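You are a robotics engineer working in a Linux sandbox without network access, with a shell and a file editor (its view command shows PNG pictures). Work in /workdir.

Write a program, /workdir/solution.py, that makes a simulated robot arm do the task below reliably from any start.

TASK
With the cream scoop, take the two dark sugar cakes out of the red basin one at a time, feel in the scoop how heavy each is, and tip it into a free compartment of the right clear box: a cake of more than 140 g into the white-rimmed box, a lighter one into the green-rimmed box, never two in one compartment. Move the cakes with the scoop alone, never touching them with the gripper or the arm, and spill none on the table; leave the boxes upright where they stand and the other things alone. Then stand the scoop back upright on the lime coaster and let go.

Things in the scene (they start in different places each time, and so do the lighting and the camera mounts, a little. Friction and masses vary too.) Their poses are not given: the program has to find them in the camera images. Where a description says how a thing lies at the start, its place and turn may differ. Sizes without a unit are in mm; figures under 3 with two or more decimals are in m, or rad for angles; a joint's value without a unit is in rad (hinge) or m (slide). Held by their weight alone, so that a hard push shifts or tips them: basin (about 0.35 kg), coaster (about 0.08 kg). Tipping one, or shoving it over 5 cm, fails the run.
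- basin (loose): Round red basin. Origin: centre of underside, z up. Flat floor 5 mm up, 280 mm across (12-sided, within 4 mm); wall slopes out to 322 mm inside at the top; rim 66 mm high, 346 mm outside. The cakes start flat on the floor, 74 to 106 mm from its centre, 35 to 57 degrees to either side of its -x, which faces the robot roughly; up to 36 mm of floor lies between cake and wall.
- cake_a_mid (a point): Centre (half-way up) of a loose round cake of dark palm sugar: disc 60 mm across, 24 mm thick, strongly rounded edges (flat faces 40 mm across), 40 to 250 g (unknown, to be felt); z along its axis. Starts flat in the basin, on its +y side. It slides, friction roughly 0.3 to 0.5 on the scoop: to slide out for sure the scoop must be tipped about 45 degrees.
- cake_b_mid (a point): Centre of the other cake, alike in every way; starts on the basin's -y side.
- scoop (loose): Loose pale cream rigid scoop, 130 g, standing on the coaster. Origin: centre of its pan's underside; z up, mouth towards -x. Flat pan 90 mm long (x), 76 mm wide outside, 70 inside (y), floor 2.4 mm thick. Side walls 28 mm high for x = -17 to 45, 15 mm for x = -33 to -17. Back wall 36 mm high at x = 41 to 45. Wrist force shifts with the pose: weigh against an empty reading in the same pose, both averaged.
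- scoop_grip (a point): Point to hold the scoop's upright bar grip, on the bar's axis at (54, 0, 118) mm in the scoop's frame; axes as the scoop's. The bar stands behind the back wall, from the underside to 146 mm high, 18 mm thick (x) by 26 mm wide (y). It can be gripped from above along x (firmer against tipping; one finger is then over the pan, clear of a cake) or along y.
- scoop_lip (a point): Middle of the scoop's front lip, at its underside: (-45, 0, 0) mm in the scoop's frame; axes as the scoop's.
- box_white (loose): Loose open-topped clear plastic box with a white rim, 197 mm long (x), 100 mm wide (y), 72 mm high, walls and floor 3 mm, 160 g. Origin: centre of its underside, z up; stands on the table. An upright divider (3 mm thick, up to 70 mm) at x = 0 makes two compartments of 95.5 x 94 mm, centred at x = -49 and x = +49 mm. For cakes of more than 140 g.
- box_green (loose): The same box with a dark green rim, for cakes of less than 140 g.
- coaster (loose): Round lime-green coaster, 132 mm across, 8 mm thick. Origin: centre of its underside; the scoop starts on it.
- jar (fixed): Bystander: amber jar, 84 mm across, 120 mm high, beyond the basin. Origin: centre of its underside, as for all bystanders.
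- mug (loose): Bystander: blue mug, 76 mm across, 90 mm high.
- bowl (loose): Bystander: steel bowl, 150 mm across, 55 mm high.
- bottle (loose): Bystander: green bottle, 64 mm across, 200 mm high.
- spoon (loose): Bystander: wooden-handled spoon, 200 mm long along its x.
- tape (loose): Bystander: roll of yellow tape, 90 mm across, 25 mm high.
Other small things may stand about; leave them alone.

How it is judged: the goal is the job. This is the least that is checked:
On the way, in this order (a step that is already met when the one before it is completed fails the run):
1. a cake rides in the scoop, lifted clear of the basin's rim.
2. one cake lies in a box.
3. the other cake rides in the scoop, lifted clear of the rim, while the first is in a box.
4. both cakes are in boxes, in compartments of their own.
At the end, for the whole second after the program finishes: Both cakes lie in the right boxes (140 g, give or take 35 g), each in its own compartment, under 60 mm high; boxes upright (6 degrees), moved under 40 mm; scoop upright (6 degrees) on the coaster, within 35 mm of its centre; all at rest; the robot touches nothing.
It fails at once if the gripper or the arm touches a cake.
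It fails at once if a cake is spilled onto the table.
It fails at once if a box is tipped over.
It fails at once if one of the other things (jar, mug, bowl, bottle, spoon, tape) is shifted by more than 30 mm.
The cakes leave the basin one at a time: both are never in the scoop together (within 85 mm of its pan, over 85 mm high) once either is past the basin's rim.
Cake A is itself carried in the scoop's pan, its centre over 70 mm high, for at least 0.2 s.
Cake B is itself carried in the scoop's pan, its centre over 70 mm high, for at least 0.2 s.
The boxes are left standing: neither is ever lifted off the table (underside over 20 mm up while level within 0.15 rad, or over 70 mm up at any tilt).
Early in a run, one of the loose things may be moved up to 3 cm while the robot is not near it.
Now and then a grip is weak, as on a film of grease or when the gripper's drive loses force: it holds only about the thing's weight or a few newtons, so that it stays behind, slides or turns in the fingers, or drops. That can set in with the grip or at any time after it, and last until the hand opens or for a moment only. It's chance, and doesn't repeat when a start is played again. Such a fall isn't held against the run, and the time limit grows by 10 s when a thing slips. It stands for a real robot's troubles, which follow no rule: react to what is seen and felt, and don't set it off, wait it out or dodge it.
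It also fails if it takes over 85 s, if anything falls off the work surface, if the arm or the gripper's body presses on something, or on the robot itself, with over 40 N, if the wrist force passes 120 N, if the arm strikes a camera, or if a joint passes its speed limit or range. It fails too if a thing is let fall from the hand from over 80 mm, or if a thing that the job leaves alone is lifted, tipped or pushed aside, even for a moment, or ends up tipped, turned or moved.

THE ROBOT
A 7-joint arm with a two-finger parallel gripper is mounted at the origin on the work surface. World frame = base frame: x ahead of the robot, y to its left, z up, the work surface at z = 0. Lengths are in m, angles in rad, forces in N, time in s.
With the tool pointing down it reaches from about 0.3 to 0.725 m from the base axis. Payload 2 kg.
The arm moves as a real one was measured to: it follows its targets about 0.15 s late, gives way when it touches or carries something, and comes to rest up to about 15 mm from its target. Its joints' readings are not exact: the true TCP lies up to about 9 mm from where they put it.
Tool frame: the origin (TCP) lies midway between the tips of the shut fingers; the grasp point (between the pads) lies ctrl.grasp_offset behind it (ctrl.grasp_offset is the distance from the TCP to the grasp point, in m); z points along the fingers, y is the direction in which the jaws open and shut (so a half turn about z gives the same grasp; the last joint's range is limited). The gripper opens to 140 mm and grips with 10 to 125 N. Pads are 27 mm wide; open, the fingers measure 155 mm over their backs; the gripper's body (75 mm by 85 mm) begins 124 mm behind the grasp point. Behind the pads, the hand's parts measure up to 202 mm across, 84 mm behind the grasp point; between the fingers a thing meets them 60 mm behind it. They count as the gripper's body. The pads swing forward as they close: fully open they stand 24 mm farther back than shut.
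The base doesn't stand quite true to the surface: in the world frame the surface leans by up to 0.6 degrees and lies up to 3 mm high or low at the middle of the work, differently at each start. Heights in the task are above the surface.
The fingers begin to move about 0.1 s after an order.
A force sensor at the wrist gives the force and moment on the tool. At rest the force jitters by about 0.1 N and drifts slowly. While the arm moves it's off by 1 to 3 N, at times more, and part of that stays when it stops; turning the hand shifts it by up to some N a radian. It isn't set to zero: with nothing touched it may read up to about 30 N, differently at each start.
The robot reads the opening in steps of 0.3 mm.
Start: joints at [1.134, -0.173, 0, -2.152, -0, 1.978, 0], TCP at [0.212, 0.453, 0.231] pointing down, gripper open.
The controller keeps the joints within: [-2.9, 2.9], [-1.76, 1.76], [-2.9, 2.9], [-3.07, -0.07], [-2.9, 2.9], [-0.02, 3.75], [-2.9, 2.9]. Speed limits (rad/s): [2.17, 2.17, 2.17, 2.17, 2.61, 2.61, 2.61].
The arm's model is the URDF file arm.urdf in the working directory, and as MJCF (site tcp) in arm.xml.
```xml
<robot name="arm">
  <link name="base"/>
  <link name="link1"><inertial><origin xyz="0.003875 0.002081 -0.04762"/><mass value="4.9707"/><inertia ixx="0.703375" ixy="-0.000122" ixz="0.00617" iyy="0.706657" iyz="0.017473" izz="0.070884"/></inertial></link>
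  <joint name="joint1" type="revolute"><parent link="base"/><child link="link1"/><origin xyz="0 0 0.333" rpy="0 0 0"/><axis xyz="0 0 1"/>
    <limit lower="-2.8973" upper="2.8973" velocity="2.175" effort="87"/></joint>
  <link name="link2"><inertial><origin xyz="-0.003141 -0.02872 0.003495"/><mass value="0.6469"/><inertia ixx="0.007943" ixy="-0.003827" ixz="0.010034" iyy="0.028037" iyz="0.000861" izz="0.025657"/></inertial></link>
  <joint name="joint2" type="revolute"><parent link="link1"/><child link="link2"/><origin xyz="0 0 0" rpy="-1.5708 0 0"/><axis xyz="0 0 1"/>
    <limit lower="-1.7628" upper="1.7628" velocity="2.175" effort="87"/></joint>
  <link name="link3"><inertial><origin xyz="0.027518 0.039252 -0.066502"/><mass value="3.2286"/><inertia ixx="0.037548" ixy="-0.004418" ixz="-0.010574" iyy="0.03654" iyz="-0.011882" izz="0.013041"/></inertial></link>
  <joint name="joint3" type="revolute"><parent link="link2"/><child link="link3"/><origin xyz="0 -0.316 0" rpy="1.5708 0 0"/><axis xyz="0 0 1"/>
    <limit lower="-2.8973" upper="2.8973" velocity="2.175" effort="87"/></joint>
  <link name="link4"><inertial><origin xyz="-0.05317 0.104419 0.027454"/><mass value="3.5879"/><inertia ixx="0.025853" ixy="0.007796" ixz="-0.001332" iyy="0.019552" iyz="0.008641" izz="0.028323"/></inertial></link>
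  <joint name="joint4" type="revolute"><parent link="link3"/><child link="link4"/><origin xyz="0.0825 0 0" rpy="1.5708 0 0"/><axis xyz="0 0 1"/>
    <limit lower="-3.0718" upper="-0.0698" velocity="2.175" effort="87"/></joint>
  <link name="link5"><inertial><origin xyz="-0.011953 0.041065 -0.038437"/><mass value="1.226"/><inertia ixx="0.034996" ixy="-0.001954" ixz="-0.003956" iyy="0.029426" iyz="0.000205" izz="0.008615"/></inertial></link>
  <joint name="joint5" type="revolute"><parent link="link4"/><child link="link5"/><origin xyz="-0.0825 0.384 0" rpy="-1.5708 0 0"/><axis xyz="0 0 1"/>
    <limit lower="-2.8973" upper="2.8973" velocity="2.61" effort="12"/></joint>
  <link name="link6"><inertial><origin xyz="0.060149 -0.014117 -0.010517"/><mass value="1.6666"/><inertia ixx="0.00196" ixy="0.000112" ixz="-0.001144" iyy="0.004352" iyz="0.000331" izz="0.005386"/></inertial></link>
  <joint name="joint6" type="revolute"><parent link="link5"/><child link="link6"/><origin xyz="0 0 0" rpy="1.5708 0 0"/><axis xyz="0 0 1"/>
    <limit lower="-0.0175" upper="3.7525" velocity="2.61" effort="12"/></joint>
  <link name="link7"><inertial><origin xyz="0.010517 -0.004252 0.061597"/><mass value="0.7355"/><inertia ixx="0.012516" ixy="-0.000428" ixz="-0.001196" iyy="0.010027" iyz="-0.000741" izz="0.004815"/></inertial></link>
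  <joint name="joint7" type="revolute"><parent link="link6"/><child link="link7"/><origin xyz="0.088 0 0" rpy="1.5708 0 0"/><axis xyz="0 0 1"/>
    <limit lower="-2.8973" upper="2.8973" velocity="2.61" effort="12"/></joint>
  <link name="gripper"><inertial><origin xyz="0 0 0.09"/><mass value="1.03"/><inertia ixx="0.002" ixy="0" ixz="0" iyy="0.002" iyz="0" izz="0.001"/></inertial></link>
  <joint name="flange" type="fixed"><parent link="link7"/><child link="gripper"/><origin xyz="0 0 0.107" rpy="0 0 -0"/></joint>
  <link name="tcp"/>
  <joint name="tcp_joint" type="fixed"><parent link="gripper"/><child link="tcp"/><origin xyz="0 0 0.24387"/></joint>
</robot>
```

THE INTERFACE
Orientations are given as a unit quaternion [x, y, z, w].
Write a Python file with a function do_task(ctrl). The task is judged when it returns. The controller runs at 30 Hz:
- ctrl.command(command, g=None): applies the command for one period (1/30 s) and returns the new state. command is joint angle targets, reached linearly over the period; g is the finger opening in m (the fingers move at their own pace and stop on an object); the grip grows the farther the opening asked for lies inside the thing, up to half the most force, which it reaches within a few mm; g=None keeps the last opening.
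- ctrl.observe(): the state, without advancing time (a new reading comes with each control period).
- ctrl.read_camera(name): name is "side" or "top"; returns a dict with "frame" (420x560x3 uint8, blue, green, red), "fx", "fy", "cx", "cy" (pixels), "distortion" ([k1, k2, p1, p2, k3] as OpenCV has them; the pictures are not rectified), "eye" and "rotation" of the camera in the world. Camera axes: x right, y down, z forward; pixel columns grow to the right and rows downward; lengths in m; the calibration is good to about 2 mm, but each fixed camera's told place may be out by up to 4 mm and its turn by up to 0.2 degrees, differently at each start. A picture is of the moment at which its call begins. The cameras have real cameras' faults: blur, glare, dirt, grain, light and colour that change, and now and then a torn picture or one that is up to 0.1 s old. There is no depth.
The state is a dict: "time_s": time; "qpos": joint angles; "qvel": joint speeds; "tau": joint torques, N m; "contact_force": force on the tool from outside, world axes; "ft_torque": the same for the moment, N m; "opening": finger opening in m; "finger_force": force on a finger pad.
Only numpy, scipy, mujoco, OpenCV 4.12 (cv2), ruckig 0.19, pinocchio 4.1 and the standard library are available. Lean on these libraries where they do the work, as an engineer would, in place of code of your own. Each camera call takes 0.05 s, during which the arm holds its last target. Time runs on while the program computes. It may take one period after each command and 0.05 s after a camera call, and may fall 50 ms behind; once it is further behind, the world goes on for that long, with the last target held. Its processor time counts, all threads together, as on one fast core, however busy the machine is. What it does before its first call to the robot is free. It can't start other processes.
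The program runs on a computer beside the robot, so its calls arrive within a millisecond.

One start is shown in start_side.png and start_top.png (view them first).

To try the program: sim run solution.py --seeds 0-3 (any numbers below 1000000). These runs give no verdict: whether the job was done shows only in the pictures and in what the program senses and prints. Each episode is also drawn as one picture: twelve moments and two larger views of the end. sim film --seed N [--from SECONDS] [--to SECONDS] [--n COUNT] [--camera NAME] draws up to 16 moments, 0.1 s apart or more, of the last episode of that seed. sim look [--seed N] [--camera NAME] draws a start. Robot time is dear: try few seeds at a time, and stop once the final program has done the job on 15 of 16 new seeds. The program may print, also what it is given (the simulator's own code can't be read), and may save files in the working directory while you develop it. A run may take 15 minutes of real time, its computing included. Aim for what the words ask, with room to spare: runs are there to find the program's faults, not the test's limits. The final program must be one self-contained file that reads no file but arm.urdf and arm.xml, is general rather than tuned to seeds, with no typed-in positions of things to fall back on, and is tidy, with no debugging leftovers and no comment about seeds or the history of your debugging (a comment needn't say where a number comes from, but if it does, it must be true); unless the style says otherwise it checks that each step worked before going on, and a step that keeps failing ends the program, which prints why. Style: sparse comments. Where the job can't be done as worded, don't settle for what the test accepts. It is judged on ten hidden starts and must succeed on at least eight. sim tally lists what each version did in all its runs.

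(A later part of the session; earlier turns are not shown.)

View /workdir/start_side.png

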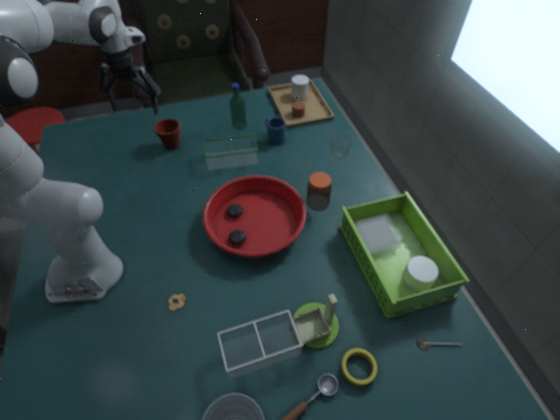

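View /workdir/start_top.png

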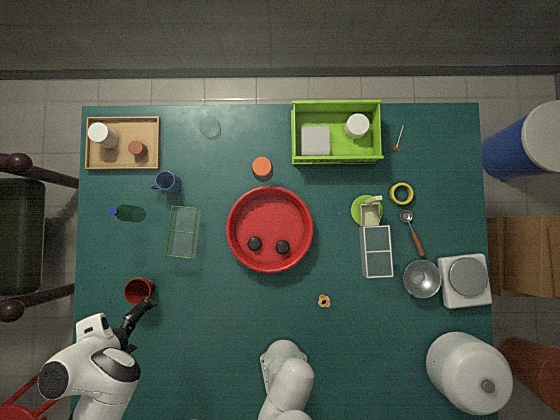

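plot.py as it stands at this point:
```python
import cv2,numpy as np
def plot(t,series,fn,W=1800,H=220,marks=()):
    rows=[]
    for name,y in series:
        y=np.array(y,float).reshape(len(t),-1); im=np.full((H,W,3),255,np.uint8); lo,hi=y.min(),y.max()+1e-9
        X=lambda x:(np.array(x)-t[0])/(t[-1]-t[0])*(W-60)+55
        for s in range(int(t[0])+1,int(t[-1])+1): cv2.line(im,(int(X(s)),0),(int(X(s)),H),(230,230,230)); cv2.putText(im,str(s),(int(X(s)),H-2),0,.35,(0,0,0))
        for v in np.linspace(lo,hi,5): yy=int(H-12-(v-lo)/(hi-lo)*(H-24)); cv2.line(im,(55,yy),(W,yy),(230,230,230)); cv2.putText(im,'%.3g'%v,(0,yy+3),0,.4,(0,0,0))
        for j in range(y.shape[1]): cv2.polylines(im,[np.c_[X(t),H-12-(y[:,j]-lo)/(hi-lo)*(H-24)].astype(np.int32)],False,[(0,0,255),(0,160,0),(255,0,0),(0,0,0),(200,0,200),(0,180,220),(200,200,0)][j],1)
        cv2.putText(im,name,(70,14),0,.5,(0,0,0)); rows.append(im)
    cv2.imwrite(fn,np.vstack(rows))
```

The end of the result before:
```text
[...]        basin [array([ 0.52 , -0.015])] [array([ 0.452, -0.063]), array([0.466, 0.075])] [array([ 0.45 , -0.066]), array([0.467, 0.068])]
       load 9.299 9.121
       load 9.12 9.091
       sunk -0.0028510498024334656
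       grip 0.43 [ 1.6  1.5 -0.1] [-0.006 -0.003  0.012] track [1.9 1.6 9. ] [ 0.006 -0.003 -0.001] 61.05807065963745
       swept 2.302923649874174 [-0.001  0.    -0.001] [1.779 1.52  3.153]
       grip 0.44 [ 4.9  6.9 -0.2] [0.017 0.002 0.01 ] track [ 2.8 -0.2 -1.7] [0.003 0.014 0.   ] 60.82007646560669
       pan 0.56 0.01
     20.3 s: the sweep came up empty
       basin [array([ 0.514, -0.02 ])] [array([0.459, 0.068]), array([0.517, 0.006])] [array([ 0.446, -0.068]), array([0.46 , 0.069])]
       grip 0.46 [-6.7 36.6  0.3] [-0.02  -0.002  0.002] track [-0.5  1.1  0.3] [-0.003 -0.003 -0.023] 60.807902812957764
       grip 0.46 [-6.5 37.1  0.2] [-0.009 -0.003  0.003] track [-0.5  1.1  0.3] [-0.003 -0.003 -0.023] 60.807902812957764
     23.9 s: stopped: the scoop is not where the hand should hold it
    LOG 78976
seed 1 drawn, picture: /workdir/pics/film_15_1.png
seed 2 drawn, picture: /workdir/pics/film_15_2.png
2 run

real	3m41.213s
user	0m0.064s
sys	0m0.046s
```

```bash
cd /workdir; cat > an.py <<'E'
import sys,pickle
from dev import *; from plot import *
L,P=pickle.load(open(f'logs/{sys.argv[1]}.pkl','rb'))
t0,t1=(float(x) for x in sys.argv[2:4]) if len(sys.argv)>2 else (0,200)
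L=[l for l in L if t0<=l['time_s']<=t1]
K=Kinematics(); G=np.eye(4); G[:3,:3]=[[0,1,0],[1,0,0],[0,0,-1]]; G[:3,3]=(BAR_X,0,GRIP_Z-.0188)
t=[l['time_s'] for l in L]; g=lambda k:np.array([l[k] for l in L])
F=g('contact_force')-np.median(g('contact_force'),0)
X=np.array([lip_coordinates(K.forward(l['qpos'])@np.linalg.inv(G)) for l in L])
plot(t,[('F',F),('M',g('ft_torque')),('lipxy',X[:,:2]),('lipz',np.clip(X[:,2],-1,.15)),('yaw pitch',X[:,3:]),('ff',g('finger_force')),('open',np.clip(g('opening'),0,.03)),('qvel',g('qvel'))],'P.png',H=170)
O=[]
for i in range(0,len(P),3):
    n,s,r=P[i]
    if n!='side' or not t0<=s['time_s']<=t1 or i<6: continue
    v=View([p[2] for p in P[i:i+3]]); S=K.forward(s['qpos'])@np.linalg.inv(G); u=v.project(apply(S,[0,0,.04])).astype(int)
    im=cv2.resize(cv2.getRectSubPix(v.image.astype(np.uint8),(100,100),tuple(map(float,u))),None,fx=3,fy=3,interpolation=cv2.INTER_CUBIC)
    cv2.putText(im,'%.1f'%s['time_s'],(3,18),0,.6,(255,255,255),2); O.append(im)
if O:
  O+=[O[0]*0]*5
  cv2.imwrite('Z.png',np.vstack([np.hstack(O[i:i+6]) for i in range(0,len(O)-5,6)]))
E
python an.py 78976; mv Z.png Z2.png;  python an.py 28032
```

View /workdir/P.png

View /workdir/Z.png

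View /workdir/Z2.png

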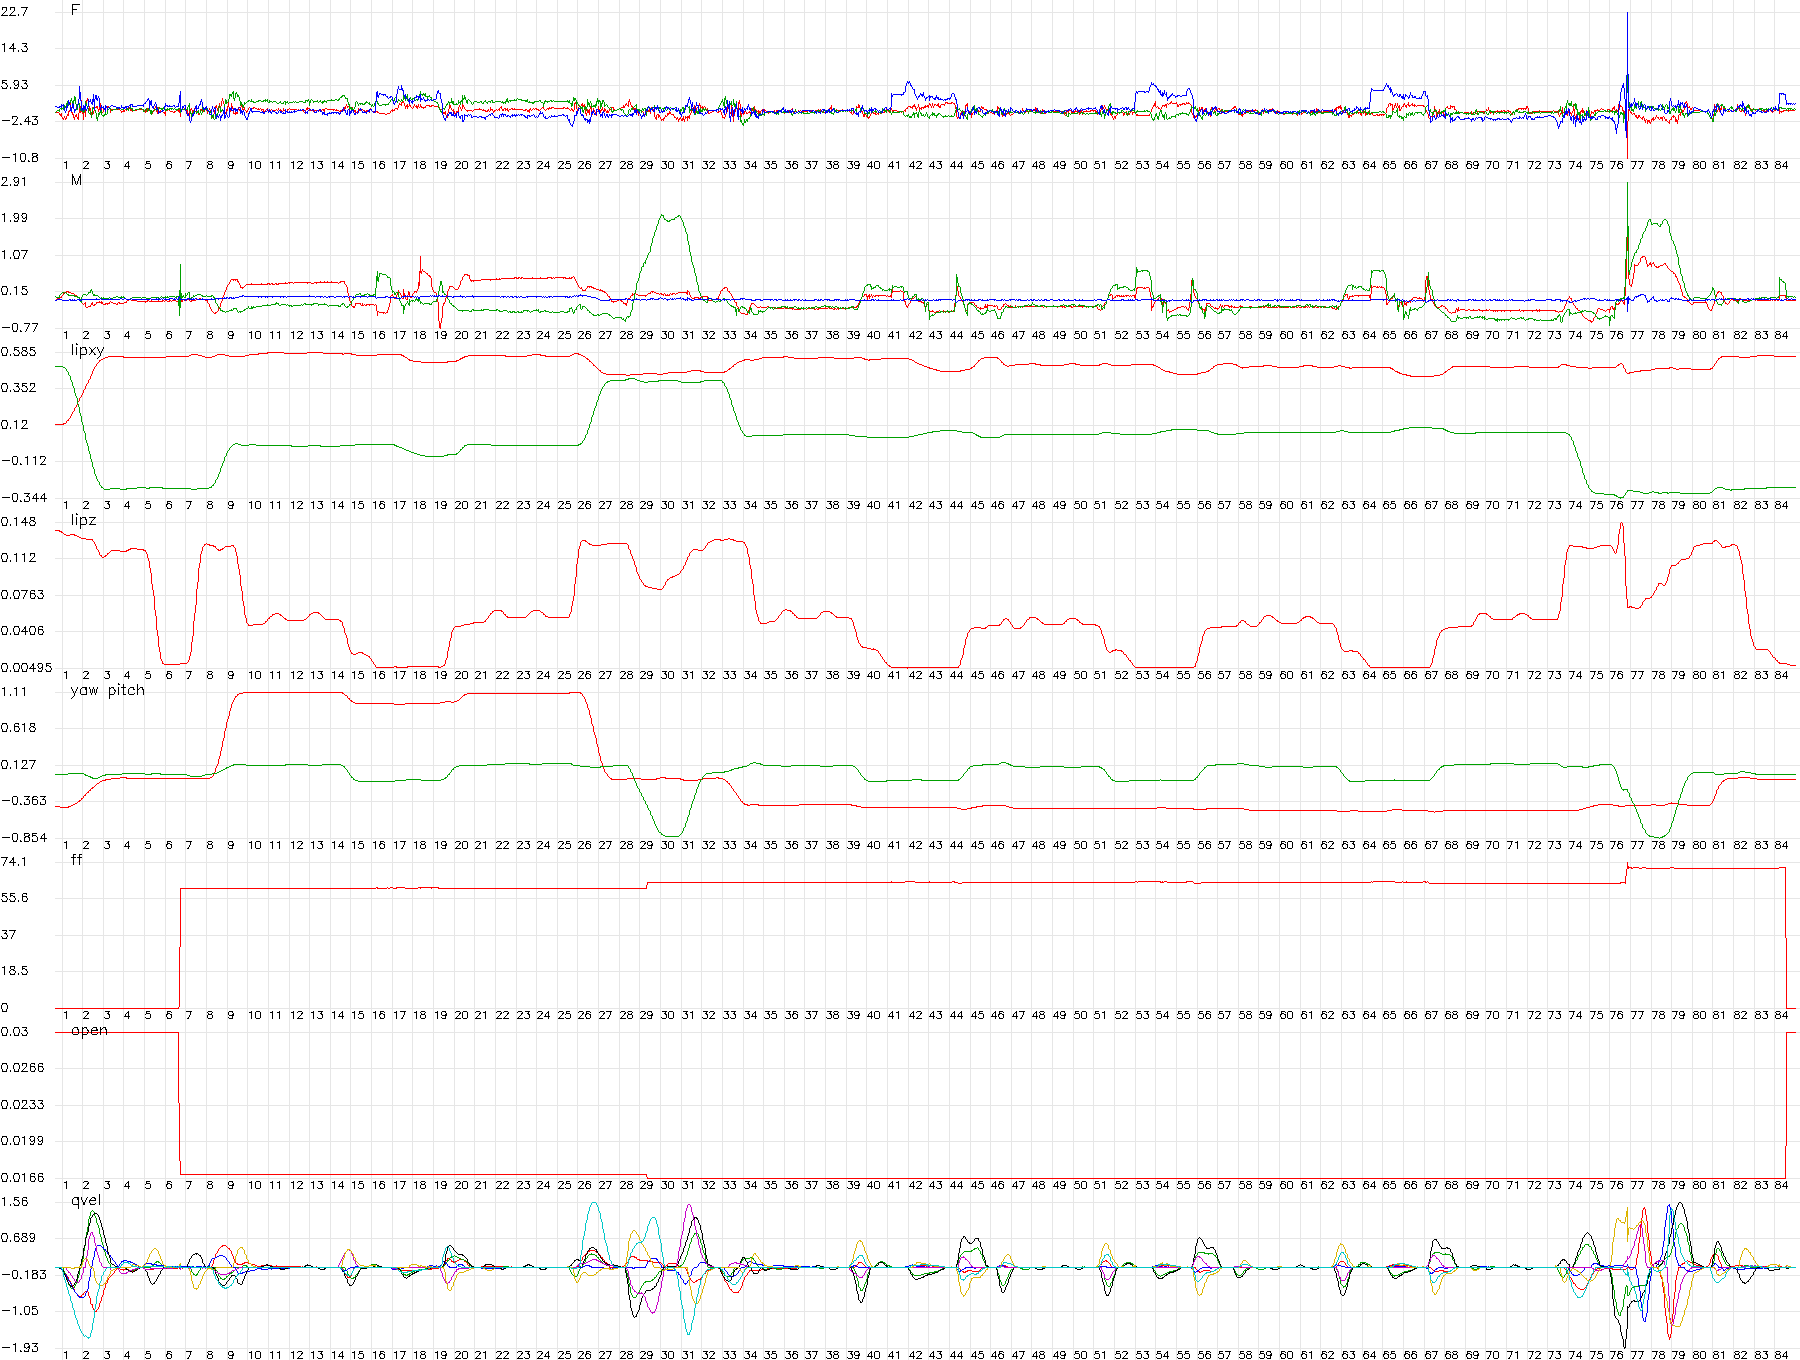

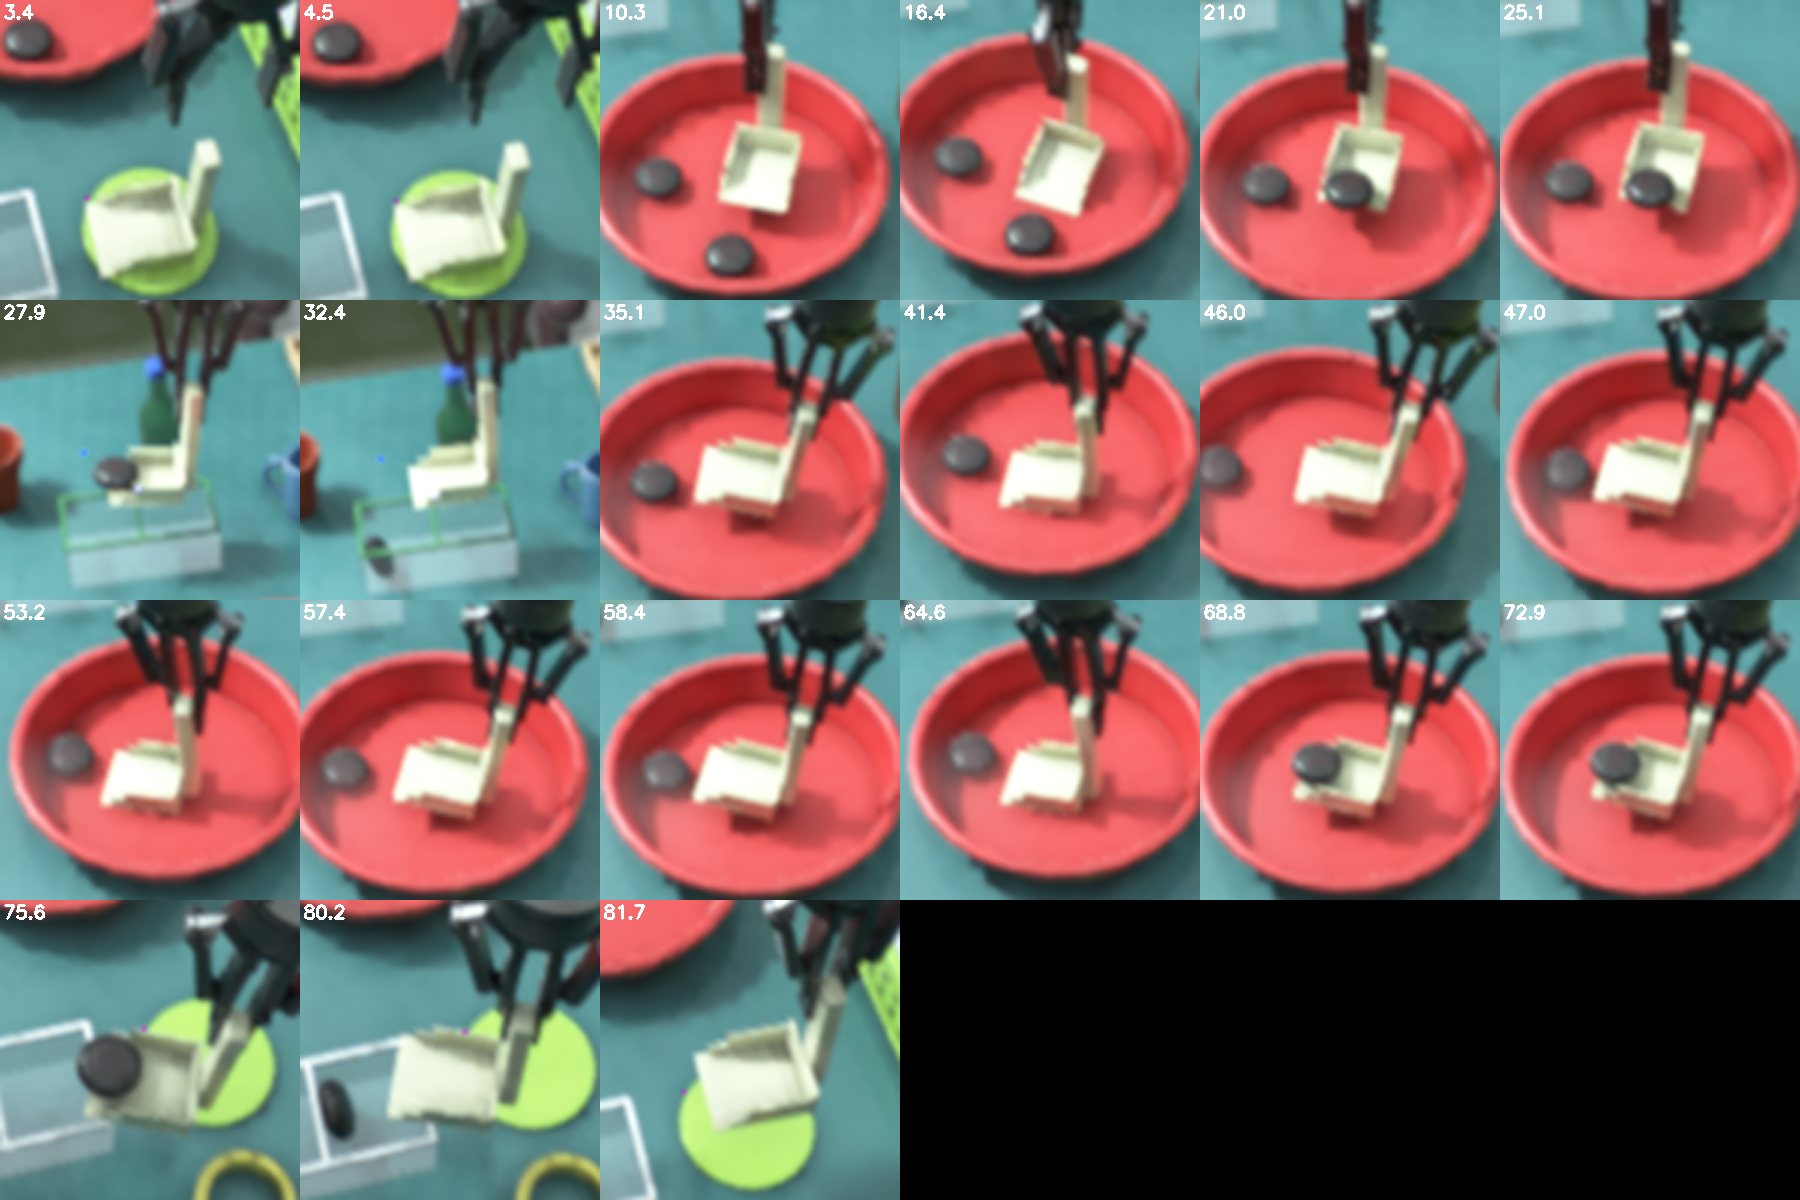

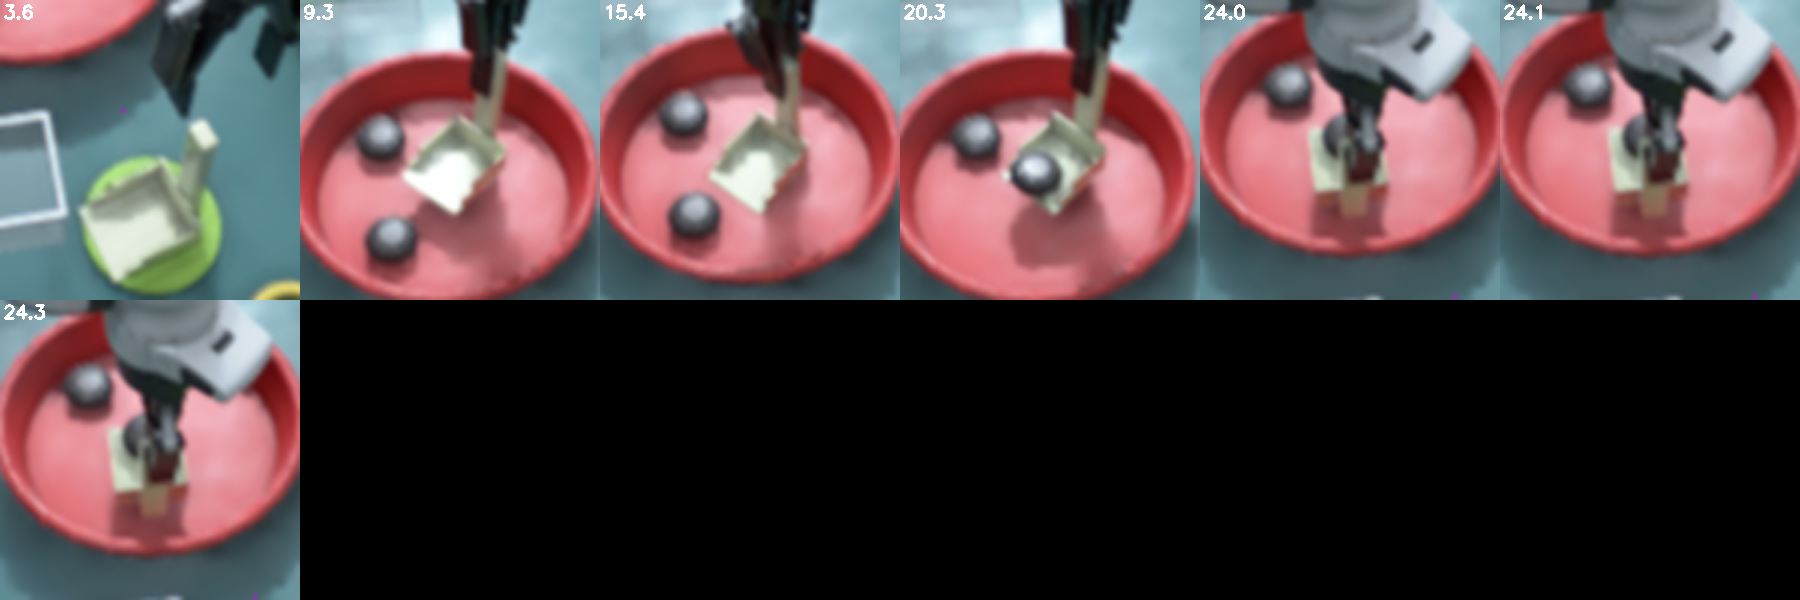

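```bash
cd /workdir; cat > ident.py <<'E'
import pickle
from dev import *
K=Kinematics(); M,D=K.model,K.data
for name in ['28032','78976']:
  L,_=pickle.load(open(f'logs/{name}.pkl','rb'))
  g=lambda k:np.array([l[k] for l in L]); t,q,qd,c,tau=g('time_s'),g('qpos'),g('qvel'),g('cmd'),g('tau')
  ok=np.r_[[False]*4,(t[4:]-t[:-4])<4.2/30]
  Js=[];gs=[];Ms=[];cs=[]
  for i in range(len(t)):
    D.qpos[:]=q[i];D.qvel[:]=0;mujoco.mj_forward(M,D);gs.append(D.qfrc_bias.copy());Js.append(K.jacobian())
    m=np.zeros((7,7)); 
    for j in range(7): mujoco.mj_mulM(M,D,m[j],np.eye(7)[j])
    Ms.append(m); D.qvel[:]=qd[i];mujoco.mj_forward(M,D);cs.append(D.qfrc_bias-gs[-1])
  Js=np.array(Js);r=tau-np.array(gs)
  At=np.einsum('nai,naj->nij',Js[:,:3],Js[:,:3]);Ar=np.einsum('nai,naj->nij',Js[:,3:],Js[:,3:])
  for dl in [0,.01,.02,.03,.04,.05,.07]:
    cd=np.array([np.interp(t-dl,t,c[:,j]) for j in range(7)]).T; e=cd-q
    X=np.concatenate([e[:,:,None]*np.eye(7),At@e[...,None],Ar@e[...,None],-qd[:,:,None]*np.eye(7),-At@qd[...,None],-Ar@qd[...,None],np.broadcast_to(np.eye(7),(len(t),7,7)),Js[:,2,:,None]],2)
    w=np.linalg.lstsq(X[ok].reshape(-1,X.shape[2]),r[ok].ravel(),rcond=None)[0]
    print(dl,(r-X@w)[ok].std(0),w.round(2))
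  qdd=np.gradient(qd,t,axis=0); f=r-np.einsum('nij,nj->ni',np.array(Ms),qdd)-np.array(cs)
  for j in range(7):
    m=ok&(abs(qd[:,j])>.03)&(t>7)&(t<75); A=np.c_[np.sign(qd[m,j]),qd[m,j],np.ones(m.sum())]; w=np.linalg.lstsq(A,f[m,j],rcond=None)[0]; print('fric',j,w,(f[m,j]-A@w).std())
E
python ident.py
```

```text
0 [0.897 0.945 0.71  0.946 0.417 0.32  0.338] [ 46.33  58.44  32.24   5.5   39.77  30.59  20.68 161.47 -18.87   8.75   9.77   4.88   1.51   6.82   5.01   3.2    9.44  -3.9    0.01  -0.01   0.03   0.09  -0.01   0.12   0.01   1.57]
0.01 [0.892 0.924 0.719 0.937 0.394 0.309 0.334] [ 49.33  62.38  33.41   6.8   42.08  31.84  21.89 165.07 -19.6    8.94  10.17   4.83   1.82   6.91   4.97   3.2    8.16  -3.85   0.01   0.04   0.03   0.07  -0.01   0.11   0.01   1.62]
0.02 [0.89  0.904 0.729 0.929 0.372 0.301 0.331] [ 52.2   66.6   34.54   8.23  44.31  32.99  23.06 167.97 -20.28   9.06  10.57   4.74   2.14   6.93   4.89   3.18   6.75  -3.77   0.01   0.11   0.03   0.04  -0.     0.11   0.01   1.7 ]
0.03 [0.892 0.887 0.743 0.922 0.351 0.295 0.328] [ 54.78  71.05  35.56   9.76  46.38  34.    24.14 169.99 -20.92   9.08  10.95   4.62   2.44   6.89   4.76   3.12   5.21  -3.66   0.01   0.21   0.03  -0.01  -0.     0.1    0.01   1.82]
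0.04 [0.896 0.877 0.755 0.918 0.335 0.293 0.325] [ 56.8   75.3   36.38  11.26  48.03  34.75  25.   171.18 -21.41   8.93  11.2    4.43   2.7    6.72   4.56   3.     3.58  -3.53   0.01   0.31   0.04  -0.06  -0.     0.1    0.01   1.96]
0.05 [0.902 0.873 0.767 0.915 0.324 0.295 0.323] [ 58.3   79.41  37.03  12.7   49.32  35.3   25.67 171.65 -21.81   8.64  11.34   4.2    2.91   6.46   4.3    2.84   1.9   -3.36   0.     0.44   0.04  -0.13  -0.     0.08   0.01   2.13]
0.07 [0.927 0.887 0.793 0.918 0.314 0.309 0.321] [ 59.61  86.8   37.76  15.15  50.89  35.76  26.48 170.44 -22.33   7.74  11.25   3.6    3.15   5.72   3.66   2.42  -1.49  -2.98   0.     0.74   0.04  -0.32   0.     0.05   0.01   2.58]
fric 0 [ 1.141  0.945 -0.085] 0.2888692259081602
fric 1 [ 1.016  1.238 -1.55 ] 0.9985831794501583
fric 2 [ 0.812  2.093 -0.162] 0.2930780035016253
fric 3 [ 1.279 -0.447  1.167] 0.7811265665636813
fric 4 [ 0.932  0.051 -0.101] 0.10269936975063969
fric 5 [0.761 0.195 0.116] 0.21266782540992646
fric 6 [0.371 0.016 0.002] 0.028897438381623505
0 [0.751 0.909 0.604 0.929 0.369 0.321 0.473] [ 48.12  54.07  34.61  10.89  35.65  32.77  15.71 184.66 -16.47   9.24   8.42   5.78   3.59   5.38   5.67   2.82  13.46  -4.14  -0.29  -2.46  -0.34   1.59  -0.1    0.38  -0.02  -2.04]
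0.01 [0.748 0.88  0.609 0.908 0.352 0.314 0.482] [ 50.07  58.46  35.98  13.5   37.8   34.68  16.49 191.58 -17.47   9.23   8.95   5.74   4.2    5.54   5.8    2.79  12.23  -4.17  -0.29  -2.39  -0.33   1.57  -0.09   0.38  -0.03  -1.99]
0.02 [0.748 0.853 0.619 0.885 0.335 0.31  0.49 ] [ 51.82  63.27  37.35  16.6   39.98  36.52  17.18 197.7  -18.43   9.15   9.51   5.66   4.86   5.66   5.88   2.73  10.78  -4.18  -0.28  -2.3   -0.32   1.53  -0.08   0.37  -0.03  -1.89]
0.03 [0.754 0.829 0.634 0.861 0.319 0.309 0.497] [ 53.28  68.48  38.67  20.14  42.14  38.22  17.73 202.63 -19.29   8.99  10.07   5.54   5.56   5.75   5.89   2.63   9.09  -4.15  -0.28  -2.17  -0.31   1.47  -0.06   0.36  -0.04  -1.72]
0.04 [0.763 0.812 0.65  0.838 0.307 0.311 0.502] [ 54.36  73.66  39.76  23.72  44.01  39.57  18.11 205.84 -19.95   8.72  10.54   5.34   6.17   5.73   5.78   2.49   7.17  -4.06  -0.28  -2.02  -0.31   1.39  -0.05   0.35  -0.04  -1.52]
0.05 [0.775 0.802 0.667 0.817 0.298 0.316 0.504] [ 55.11  78.85  40.69  27.27  45.64  40.63  18.34 207.67 -20.44   8.38  10.91   5.08   6.68   5.62   5.59   2.33   5.09  -3.93  -0.29  -1.83  -0.3    1.29  -0.04   0.33  -0.04  -1.26]
0.07 [0.811 0.813 0.708 0.785 0.292 0.337 0.503] [ 55.57  88.79  42.15  33.57  48.18  41.84  18.41 207.08 -20.92   7.49  11.33   4.42   7.32   5.2    4.97   1.94   0.65  -3.56  -0.3   -1.35  -0.3    0.99  -0.03   0.28  -0.04  -0.52]
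fric 0 [ 1.074  1.289 -0.492] 0.1633204632209285
fric 1 [ 0.803  1.892 -1.978] 1.0556698624339331
fric 2 [ 0.634  3.194 -0.465] 0.19722704816922365
fric 3 [ 1.306 -0.584  1.295] 0.8502448806326562
fric 4 [ 1.09  -0.678 -0.07 ] 0.14595241373770235
fric 5 [0.78  0.076 0.162] 0.1476281162030559
fric 6 [ 0.353  0.097 -0.006] 0.02393546189906552
```

```bash
cd /workdir; cat > ident2.py <<'E'
import pickle
from dev import *
from scipy.signal import lfilter
K=Kinematics(); M,D=K.model,K.data
def load(L):
  g=lambda k:np.array([l[k] for l in L]); t,q,qd,c,tau=g('time_s'),g('qpos'),g('qvel'),g('cmd'),g('tau')
  Js=[];gs=[];Jf=[]
  for i in range(len(t)):
    D.qpos[:]=q[i];D.qvel[:]=0;mujoco.mj_forward(M,D);gs.append(D.qfrc_bias.copy());Js.append(K.jacobian())
    J=np.zeros((6,7)); mujoco.mj_jacBody(M,D,J[:3],J[3:],8); Jf.append(J)
  return t,q,qd,c,tau-np.array(gs),np.array(Js),np.array(Jf)
for L in [pickle.load(open('e1.pkl','rb'))[0],pickle.load(open('logs/28032.pkl','rb'))[0]]:
 t,q,qd,c,r,Jt,Jf=load(L)
 for nm,Js in(('tcp',Jt),('flange',Jf)):
  At=np.einsum('nai,naj->nij',Js[:,:3],Js[:,:3]);Ar=np.einsum('nai,naj->nij',Js[:,3:],Js[:,3:])
  ok=np.r_[[False]*4,(t[4:]-t[:-4])<4.2/30]
  for dl in [0,.02,.04,.06,.09]:
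    cd=np.array([np.interp(t-dl,t,c[:,j]) for j in range(7)]).T; e=cd-q
    X=np.concatenate([e[:,:,None]*np.eye(7),At@e[...,None],Ar@e[...,None],-qd[:,:,None]*np.eye(7),-At@qd[...,None],-Ar@qd[...,None],np.broadcast_to(np.eye(7),(len(t),7,7)),Js[:,2,:,None],np.tanh(qd/.02)[:,:,None]*np.eye(7)],2)
    w=np.linalg.lstsq(X[ok].reshape(-1,X.shape[2]),r[ok].ravel(),rcond=None)[0]
    print(nm,dl,(r-X@w)[ok].std(0),w[:18].round(1),w[26:].round(2))
E
python ident2.py
```

```text
tcp 0 [0.586 0.816 0.554 0.788 0.421 0.338 0.208] [ 54.3  55.4  29.4  12.   43.   30.9  27.8 309.4 -18.2  10.4   8.5   1.1   6.1   9.5   4.6   6.5  27.   -3.2] [ 0.78  0.26  0.21  0.81  0.31 -0.03  0.17]
tcp 0.02 [0.624 0.759 0.584 0.751 0.415 0.333 0.202] [ 55.1  63.8  30.3  15.4  43.   33.4  29.  331.2 -19.1   9.5   9.2  -0.3   6.8   8.9   4.4   6.3  23.2  -3. ] [ 0.78  0.18  0.13  0.75  0.31 -0.11  0.15]
tcp 0.04 [0.667 0.721 0.615 0.724 0.409 0.335 0.197] [ 55.2  72.6  31.   18.1  42.8  35.5  30.1 349.2 -19.9   8.5   9.6  -1.7   7.3   8.2   4.1   6.   18.2  -2.8] [ 0.78  0.1   0.05  0.72  0.33 -0.17  0.14]
tcp 0.06 [0.706 0.717 0.641 0.715 0.403 0.344 0.194] [ 54.7  80.6  31.6  19.6  42.5  36.9  30.9 360.7 -20.5   7.3   9.7  -3.    7.5   7.4   3.7   5.6  12.2  -2.5] [ 0.79  0.03  0.    0.72  0.34 -0.2   0.13]
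tcp 0.09 [0.751 0.777 0.668 0.735 0.393 0.366 0.19 ] [ 53.4  89.3  31.9  19.4  41.7  37.5  31.6 365.8 -21.1   5.6   8.9  -4.4   7.1   6.    2.7   4.9   2.1  -2. ] [ 0.82 -0.01 -0.02  0.75  0.36 -0.21  0.12]
flange 0 [0.321 0.578 0.209 0.485 0.151 0.214 0.098] [ 43.   19.1  42.7  19.7  38.3  22.4  15.7 500.3   4.2   9.    4.7  12.7   6.1   6.5   3.    2.   47.4   1.4] [0.22 0.28 0.27 0.23 0.21 0.2  0.01]
flange 0.02 [0.25  0.428 0.167 0.357 0.111 0.153 0.071] [ 42.9  21.7  45.4  22.8  37.5  23.6  14.3 580.3   7.5   8.2   5.2  11.3   6.4   5.6   2.8   1.6  46.5   1.8] [ 0.15  0.19  0.18  0.13  0.15  0.12 -0.01]
flange 0.04 [0.161 0.257 0.114 0.21  0.066 0.088 0.042] [ 41.7  24.5  47.9  24.8  36.2  24.5  12.5 665.8  11.1   7.2   5.7   9.3   6.5   4.6   2.6   1.3  43.4   2. ] [ 0.08  0.1   0.09  0.05  0.09  0.06 -0.01]
flange 0.06 [0.075 0.091 0.063 0.071 0.026 0.03  0.014] [ 39.8  27.7  50.   25.1  34.9  25.2  10.6 741.6  14.2   6.1   6.2   6.7   6.2   3.6   2.3   1.2  36.6   2. ] [ 0.03  0.03  0.02  0.01  0.04  0.01 -0.  ]
flange 0.09 [0.136 0.218 0.099 0.173 0.046 0.066 0.036] [ 36.4  32.9  51.5  22.8  33.1  25.6   8.4 817.   16.9   4.5   6.7   2.6   5.2   2.3   1.7   1.3  19.7   1.5] [ 0.   -0.02 -0.06  0.02 -0.03 -0.02  0.03]
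tcp 0 [0.808 0.98  0.631 0.841 0.356 0.276 0.287] [ 32.8  52.2  22.6  -1.7  34.7  25.9  15.3 163.4 -16.    7.2   9.1   4.    0.8   6.1   4.3   2.6  12.2  -3.3] [0.82 0.36 0.65 0.89 0.19 0.18 0.28]
tcp 0.02 [0.818 0.945 0.658 0.837 0.312 0.26  0.285] [ 37.5  60.5  24.3   0.   40.4  29.   17.5 171.6 -17.2   7.5   9.9   3.8   1.3   6.3   4.3   2.6   9.6  -3.2] [0.78 0.25 0.61 0.84 0.07 0.1  0.25]
tcp 0.04 [0.837 0.921 0.689 0.837 0.273 0.253 0.284] [ 41.   69.9  25.6   2.2  45.3  31.5  19.5 176.3 -18.2   7.4  10.5   3.5   1.8   6.3   4.1   2.5   6.5  -3. ] [ 0.76  0.14  0.59  0.79 -0.02  0.03  0.22]
tcp 0.06 [0.862 0.919 0.716 0.842 0.251 0.26  0.283] [ 42.4  78.9  26.    4.2  48.4  32.8  20.7 177.8 -18.9   6.9  10.8   3.1   2.1   5.8   3.6   2.2   3.1  -2.7] [ 0.77  0.05  0.58  0.76 -0.07 -0.    0.2 ]
tcp 0.09 [0.904 0.972 0.742 0.859 0.258 0.291 0.284] [ 40.2  87.   24.5   5.8  48.6  32.3  21.1 176.  -19.3   5.4   9.9   2.2   2.2   4.4   2.6   1.6  -1.7  -2.2] [ 0.82  0.01  0.62  0.75 -0.06  0.01  0.2 ]
flange 0 [0.428 0.884 0.372 0.702 0.36  0.292 0.22 ] [ 33.9  30.6  34.2   0.7  32.1  22.2  12.1 330.8  -7.2   7.    5.    6.5   2.2   5.7   3.6   2.1  30.8  -1.7] [0.26 0.26 0.31 0.74 0.37 0.37 0.24]
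flange 0.02 [0.382 0.831 0.35  0.681 0.309 0.26  0.213] [ 40.7  37.   40.1   2.8  37.8  25.5  13.8 376.8  -7.3   7.6   5.8   6.9   2.8   5.9   3.7   2.1  28.4  -1.6] [0.14 0.1  0.19 0.66 0.24 0.27 0.2 ]
flange 0.04 [0.353 0.788 0.35  0.671 0.254 0.23  0.205] [ 47.   45.2  45.8   5.5  42.9  28.5  15.3 422.2  -7.1   7.9   6.7   7.    3.5   5.9   3.5   2.1  24.2  -1.4] [ 0.03 -0.08  0.09  0.58  0.12  0.19  0.17]
flange 0.06 [0.371 0.764 0.378 0.681 0.211 0.21  0.197] [ 50.9  54.4  49.7   7.8  46.1  30.5  16.1 458.5  -6.7   7.6   7.6   6.6   3.9   5.4   3.2   1.8  18.   -1.2] [-0.03 -0.23  0.02  0.52  0.04  0.12  0.15]
flange 0.09 [0.48  0.792 0.449 0.735 0.198 0.211 0.191] [ 49.6  65.5  50.    9.   46.8  31.1  16.1 485.1  -5.9   6.    7.9   5.1   3.9   4.1   2.3   1.4   6.1  -0.9] [ 0.01 -0.34  0.05  0.52  0.02  0.09  0.14]
```

```bash
cd /workdir; cat > ident3.py <<'E'
exec(open('ident2.py').read().split('for L in')[0])
from plot import *
for L in [pickle.load(open('e1.pkl','rb'))[0],pickle.load(open('logs/78976.pkl','rb'))[0],pickle.load(open('logs/28032.pkl','rb'))[0]]:
  t,q,qd,c,r,Jt,Js=load(L)
  At=np.einsum('nai,naj->nij',Js[:,:3],Js[:,:3]);Ar=np.einsum('nai,naj->nij',Js[:,3:],Js[:,3:])
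  ok=np.r_[[False]*4,(t[4:]-t[:-4])<4.2/30]&(abs(c-q).max(1)<.12)
  for dl in [.05,.06,.07,.08]:
    cd=np.array([np.interp(t-dl,t,c[:,j]) for j in range(7)]).T; e=cd-q
    X=np.concatenate([e[:,:,None]*np.eye(7),At@e[...,None],Ar@e[...,None],-qd[:,:,None]*np.eye(7),-At@qd[...,None],-Ar@qd[...,None],np.broadcast_to(np.eye(7),(len(t),7,7))],2)
    w=np.linalg.lstsq(X[ok].reshape(-1,X.shape[2]),r[ok].ravel(),rcond=None)[0]
    print(dl,(r-X@w)[ok].std(0),w.round(1))
    if dl==.07: plot(t,[('res',r-X@w),('e',e),('r',r)],'P.png',H=300)
E
python ident3.py
```

View /workdir/P.png

```text
0.05 [0.113 0.166 0.087 0.138 0.041 0.055 0.024] [ 42.   26.   49.   25.7  35.7  25.1  11.2 706.2  12.9   6.8   5.4   7.6   6.3   3.5   2.4   1.1  40.2   2.   -0.3  -0.1  -0.1   0.    0.    0.    0.1]
0.06 [0.073 0.089 0.064 0.069 0.025 0.029 0.013] [ 40.5  28.   50.1  25.3  35.   25.2  10.5 741.3  14.3   6.2   6.    6.6   6.2   3.3   2.3   1.2  36.4   2.   -0.2  -0.   -0.1  -0.    0.   -0.    0.1]
0.07 [0.065 0.077 0.057 0.059 0.02  0.022 0.012] [ 39.   30.2  51.   24.6  34.3  25.3   9.9 771.4  15.3   5.6   6.5   5.5   6.    3.1   2.1   1.3  31.5   1.8  -0.2   0.   -0.1  -0.1   0.   -0.    0.1]
0.08 [0.09  0.138 0.068 0.11  0.027 0.038 0.02 ] [ 37.8  32.4  51.5  23.8  33.9  25.4   9.6 793.2  15.9   5.    7.    4.5   5.7   2.8   1.9   1.3  25.6   1.7  -0.2   0.1  -0.1  -0.1   0.   -0.    0.1]
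0.05 [0.141 0.172 0.108 0.135 0.042 0.054 0.029] [ 42.1  30.3  47.7  23.4  35.9  24.8  10.8 684.2  12.    6.4   6.    6.7   5.6   4.    2.4   1.3  39.6   1.8  -0.3  -0.2  -0.2   0.   -0.    0.    0.1]
0.06 [0.094 0.084 0.073 0.069 0.025 0.029 0.015] [ 40.9  29.8  49.   24.6  34.8  24.7  10.1 733.   14.    6.    6.2   6.3   5.9   3.5   2.2   1.3  36.4   1.9  -0.3  -0.1  -0.2  -0.   -0.    0.    0.1]
0.07 [0.078 0.079 0.065 0.053 0.025 0.027 0.017] [ 39.8  29.4  50.2  25.7  33.6  24.6   9.4 774.9  15.8   5.5   6.4   5.8   6.2   3.    2.    1.2  31.8   1.9  -0.2   0.   -0.2  -0.1  -0.   -0.    0.1]
0.08 [0.106 0.154 0.089 0.106 0.039 0.045 0.028] [ 38.9  29.3  51.1  26.5  32.6  24.5   8.9 804.4  17.    5.1   6.6   5.4   6.3   2.5   1.8   1.1  25.7   1.9  -0.2   0.1  -0.1  -0.2  -0.   -0.    0.1]
0.05 [0.119 0.156 0.109 0.132 0.043 0.051 0.038] [ 38.8  28.5  49.7  23.   36.6  25.4  11.4 693.3  11.8   6.2   5.7   6.6   5.5   4.2   2.5   1.4  40.2   1.6   0.    0.    0.    0.1   0.    0.    0.1]
0.06 [0.093 0.081 0.087 0.07  0.024 0.033 0.024] [ 38.3  29.3  50.5  24.2  35.7  25.1  10.7 733.7  13.6   5.8   6.2   6.2   5.9   3.8   2.3   1.3  36.2   1.7   0.    0.1   0.1   0.    0.    0.    0.1]
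0.07 [0.109 0.075 0.102 0.066 0.03  0.035 0.02 ] [ 37.9  30.3  51.1  25.   34.8  24.8   9.9 767.4  15.1   5.3   6.7   5.7   6.1   3.4   2.    1.2  31.    1.8   0.    0.2   0.1  -0.    0.    0.    0.1]
0.08 [0.147 0.139 0.136 0.118 0.047 0.051 0.025] [ 37.6  31.5  51.5  25.6  34.1  24.5   9.4 790.9  16.2   5.    7.1   5.2   6.1   2.9   1.8   1.1  24.6   1.8   0.    0.3   0.1  -0.    0.    0.    0.1]
```

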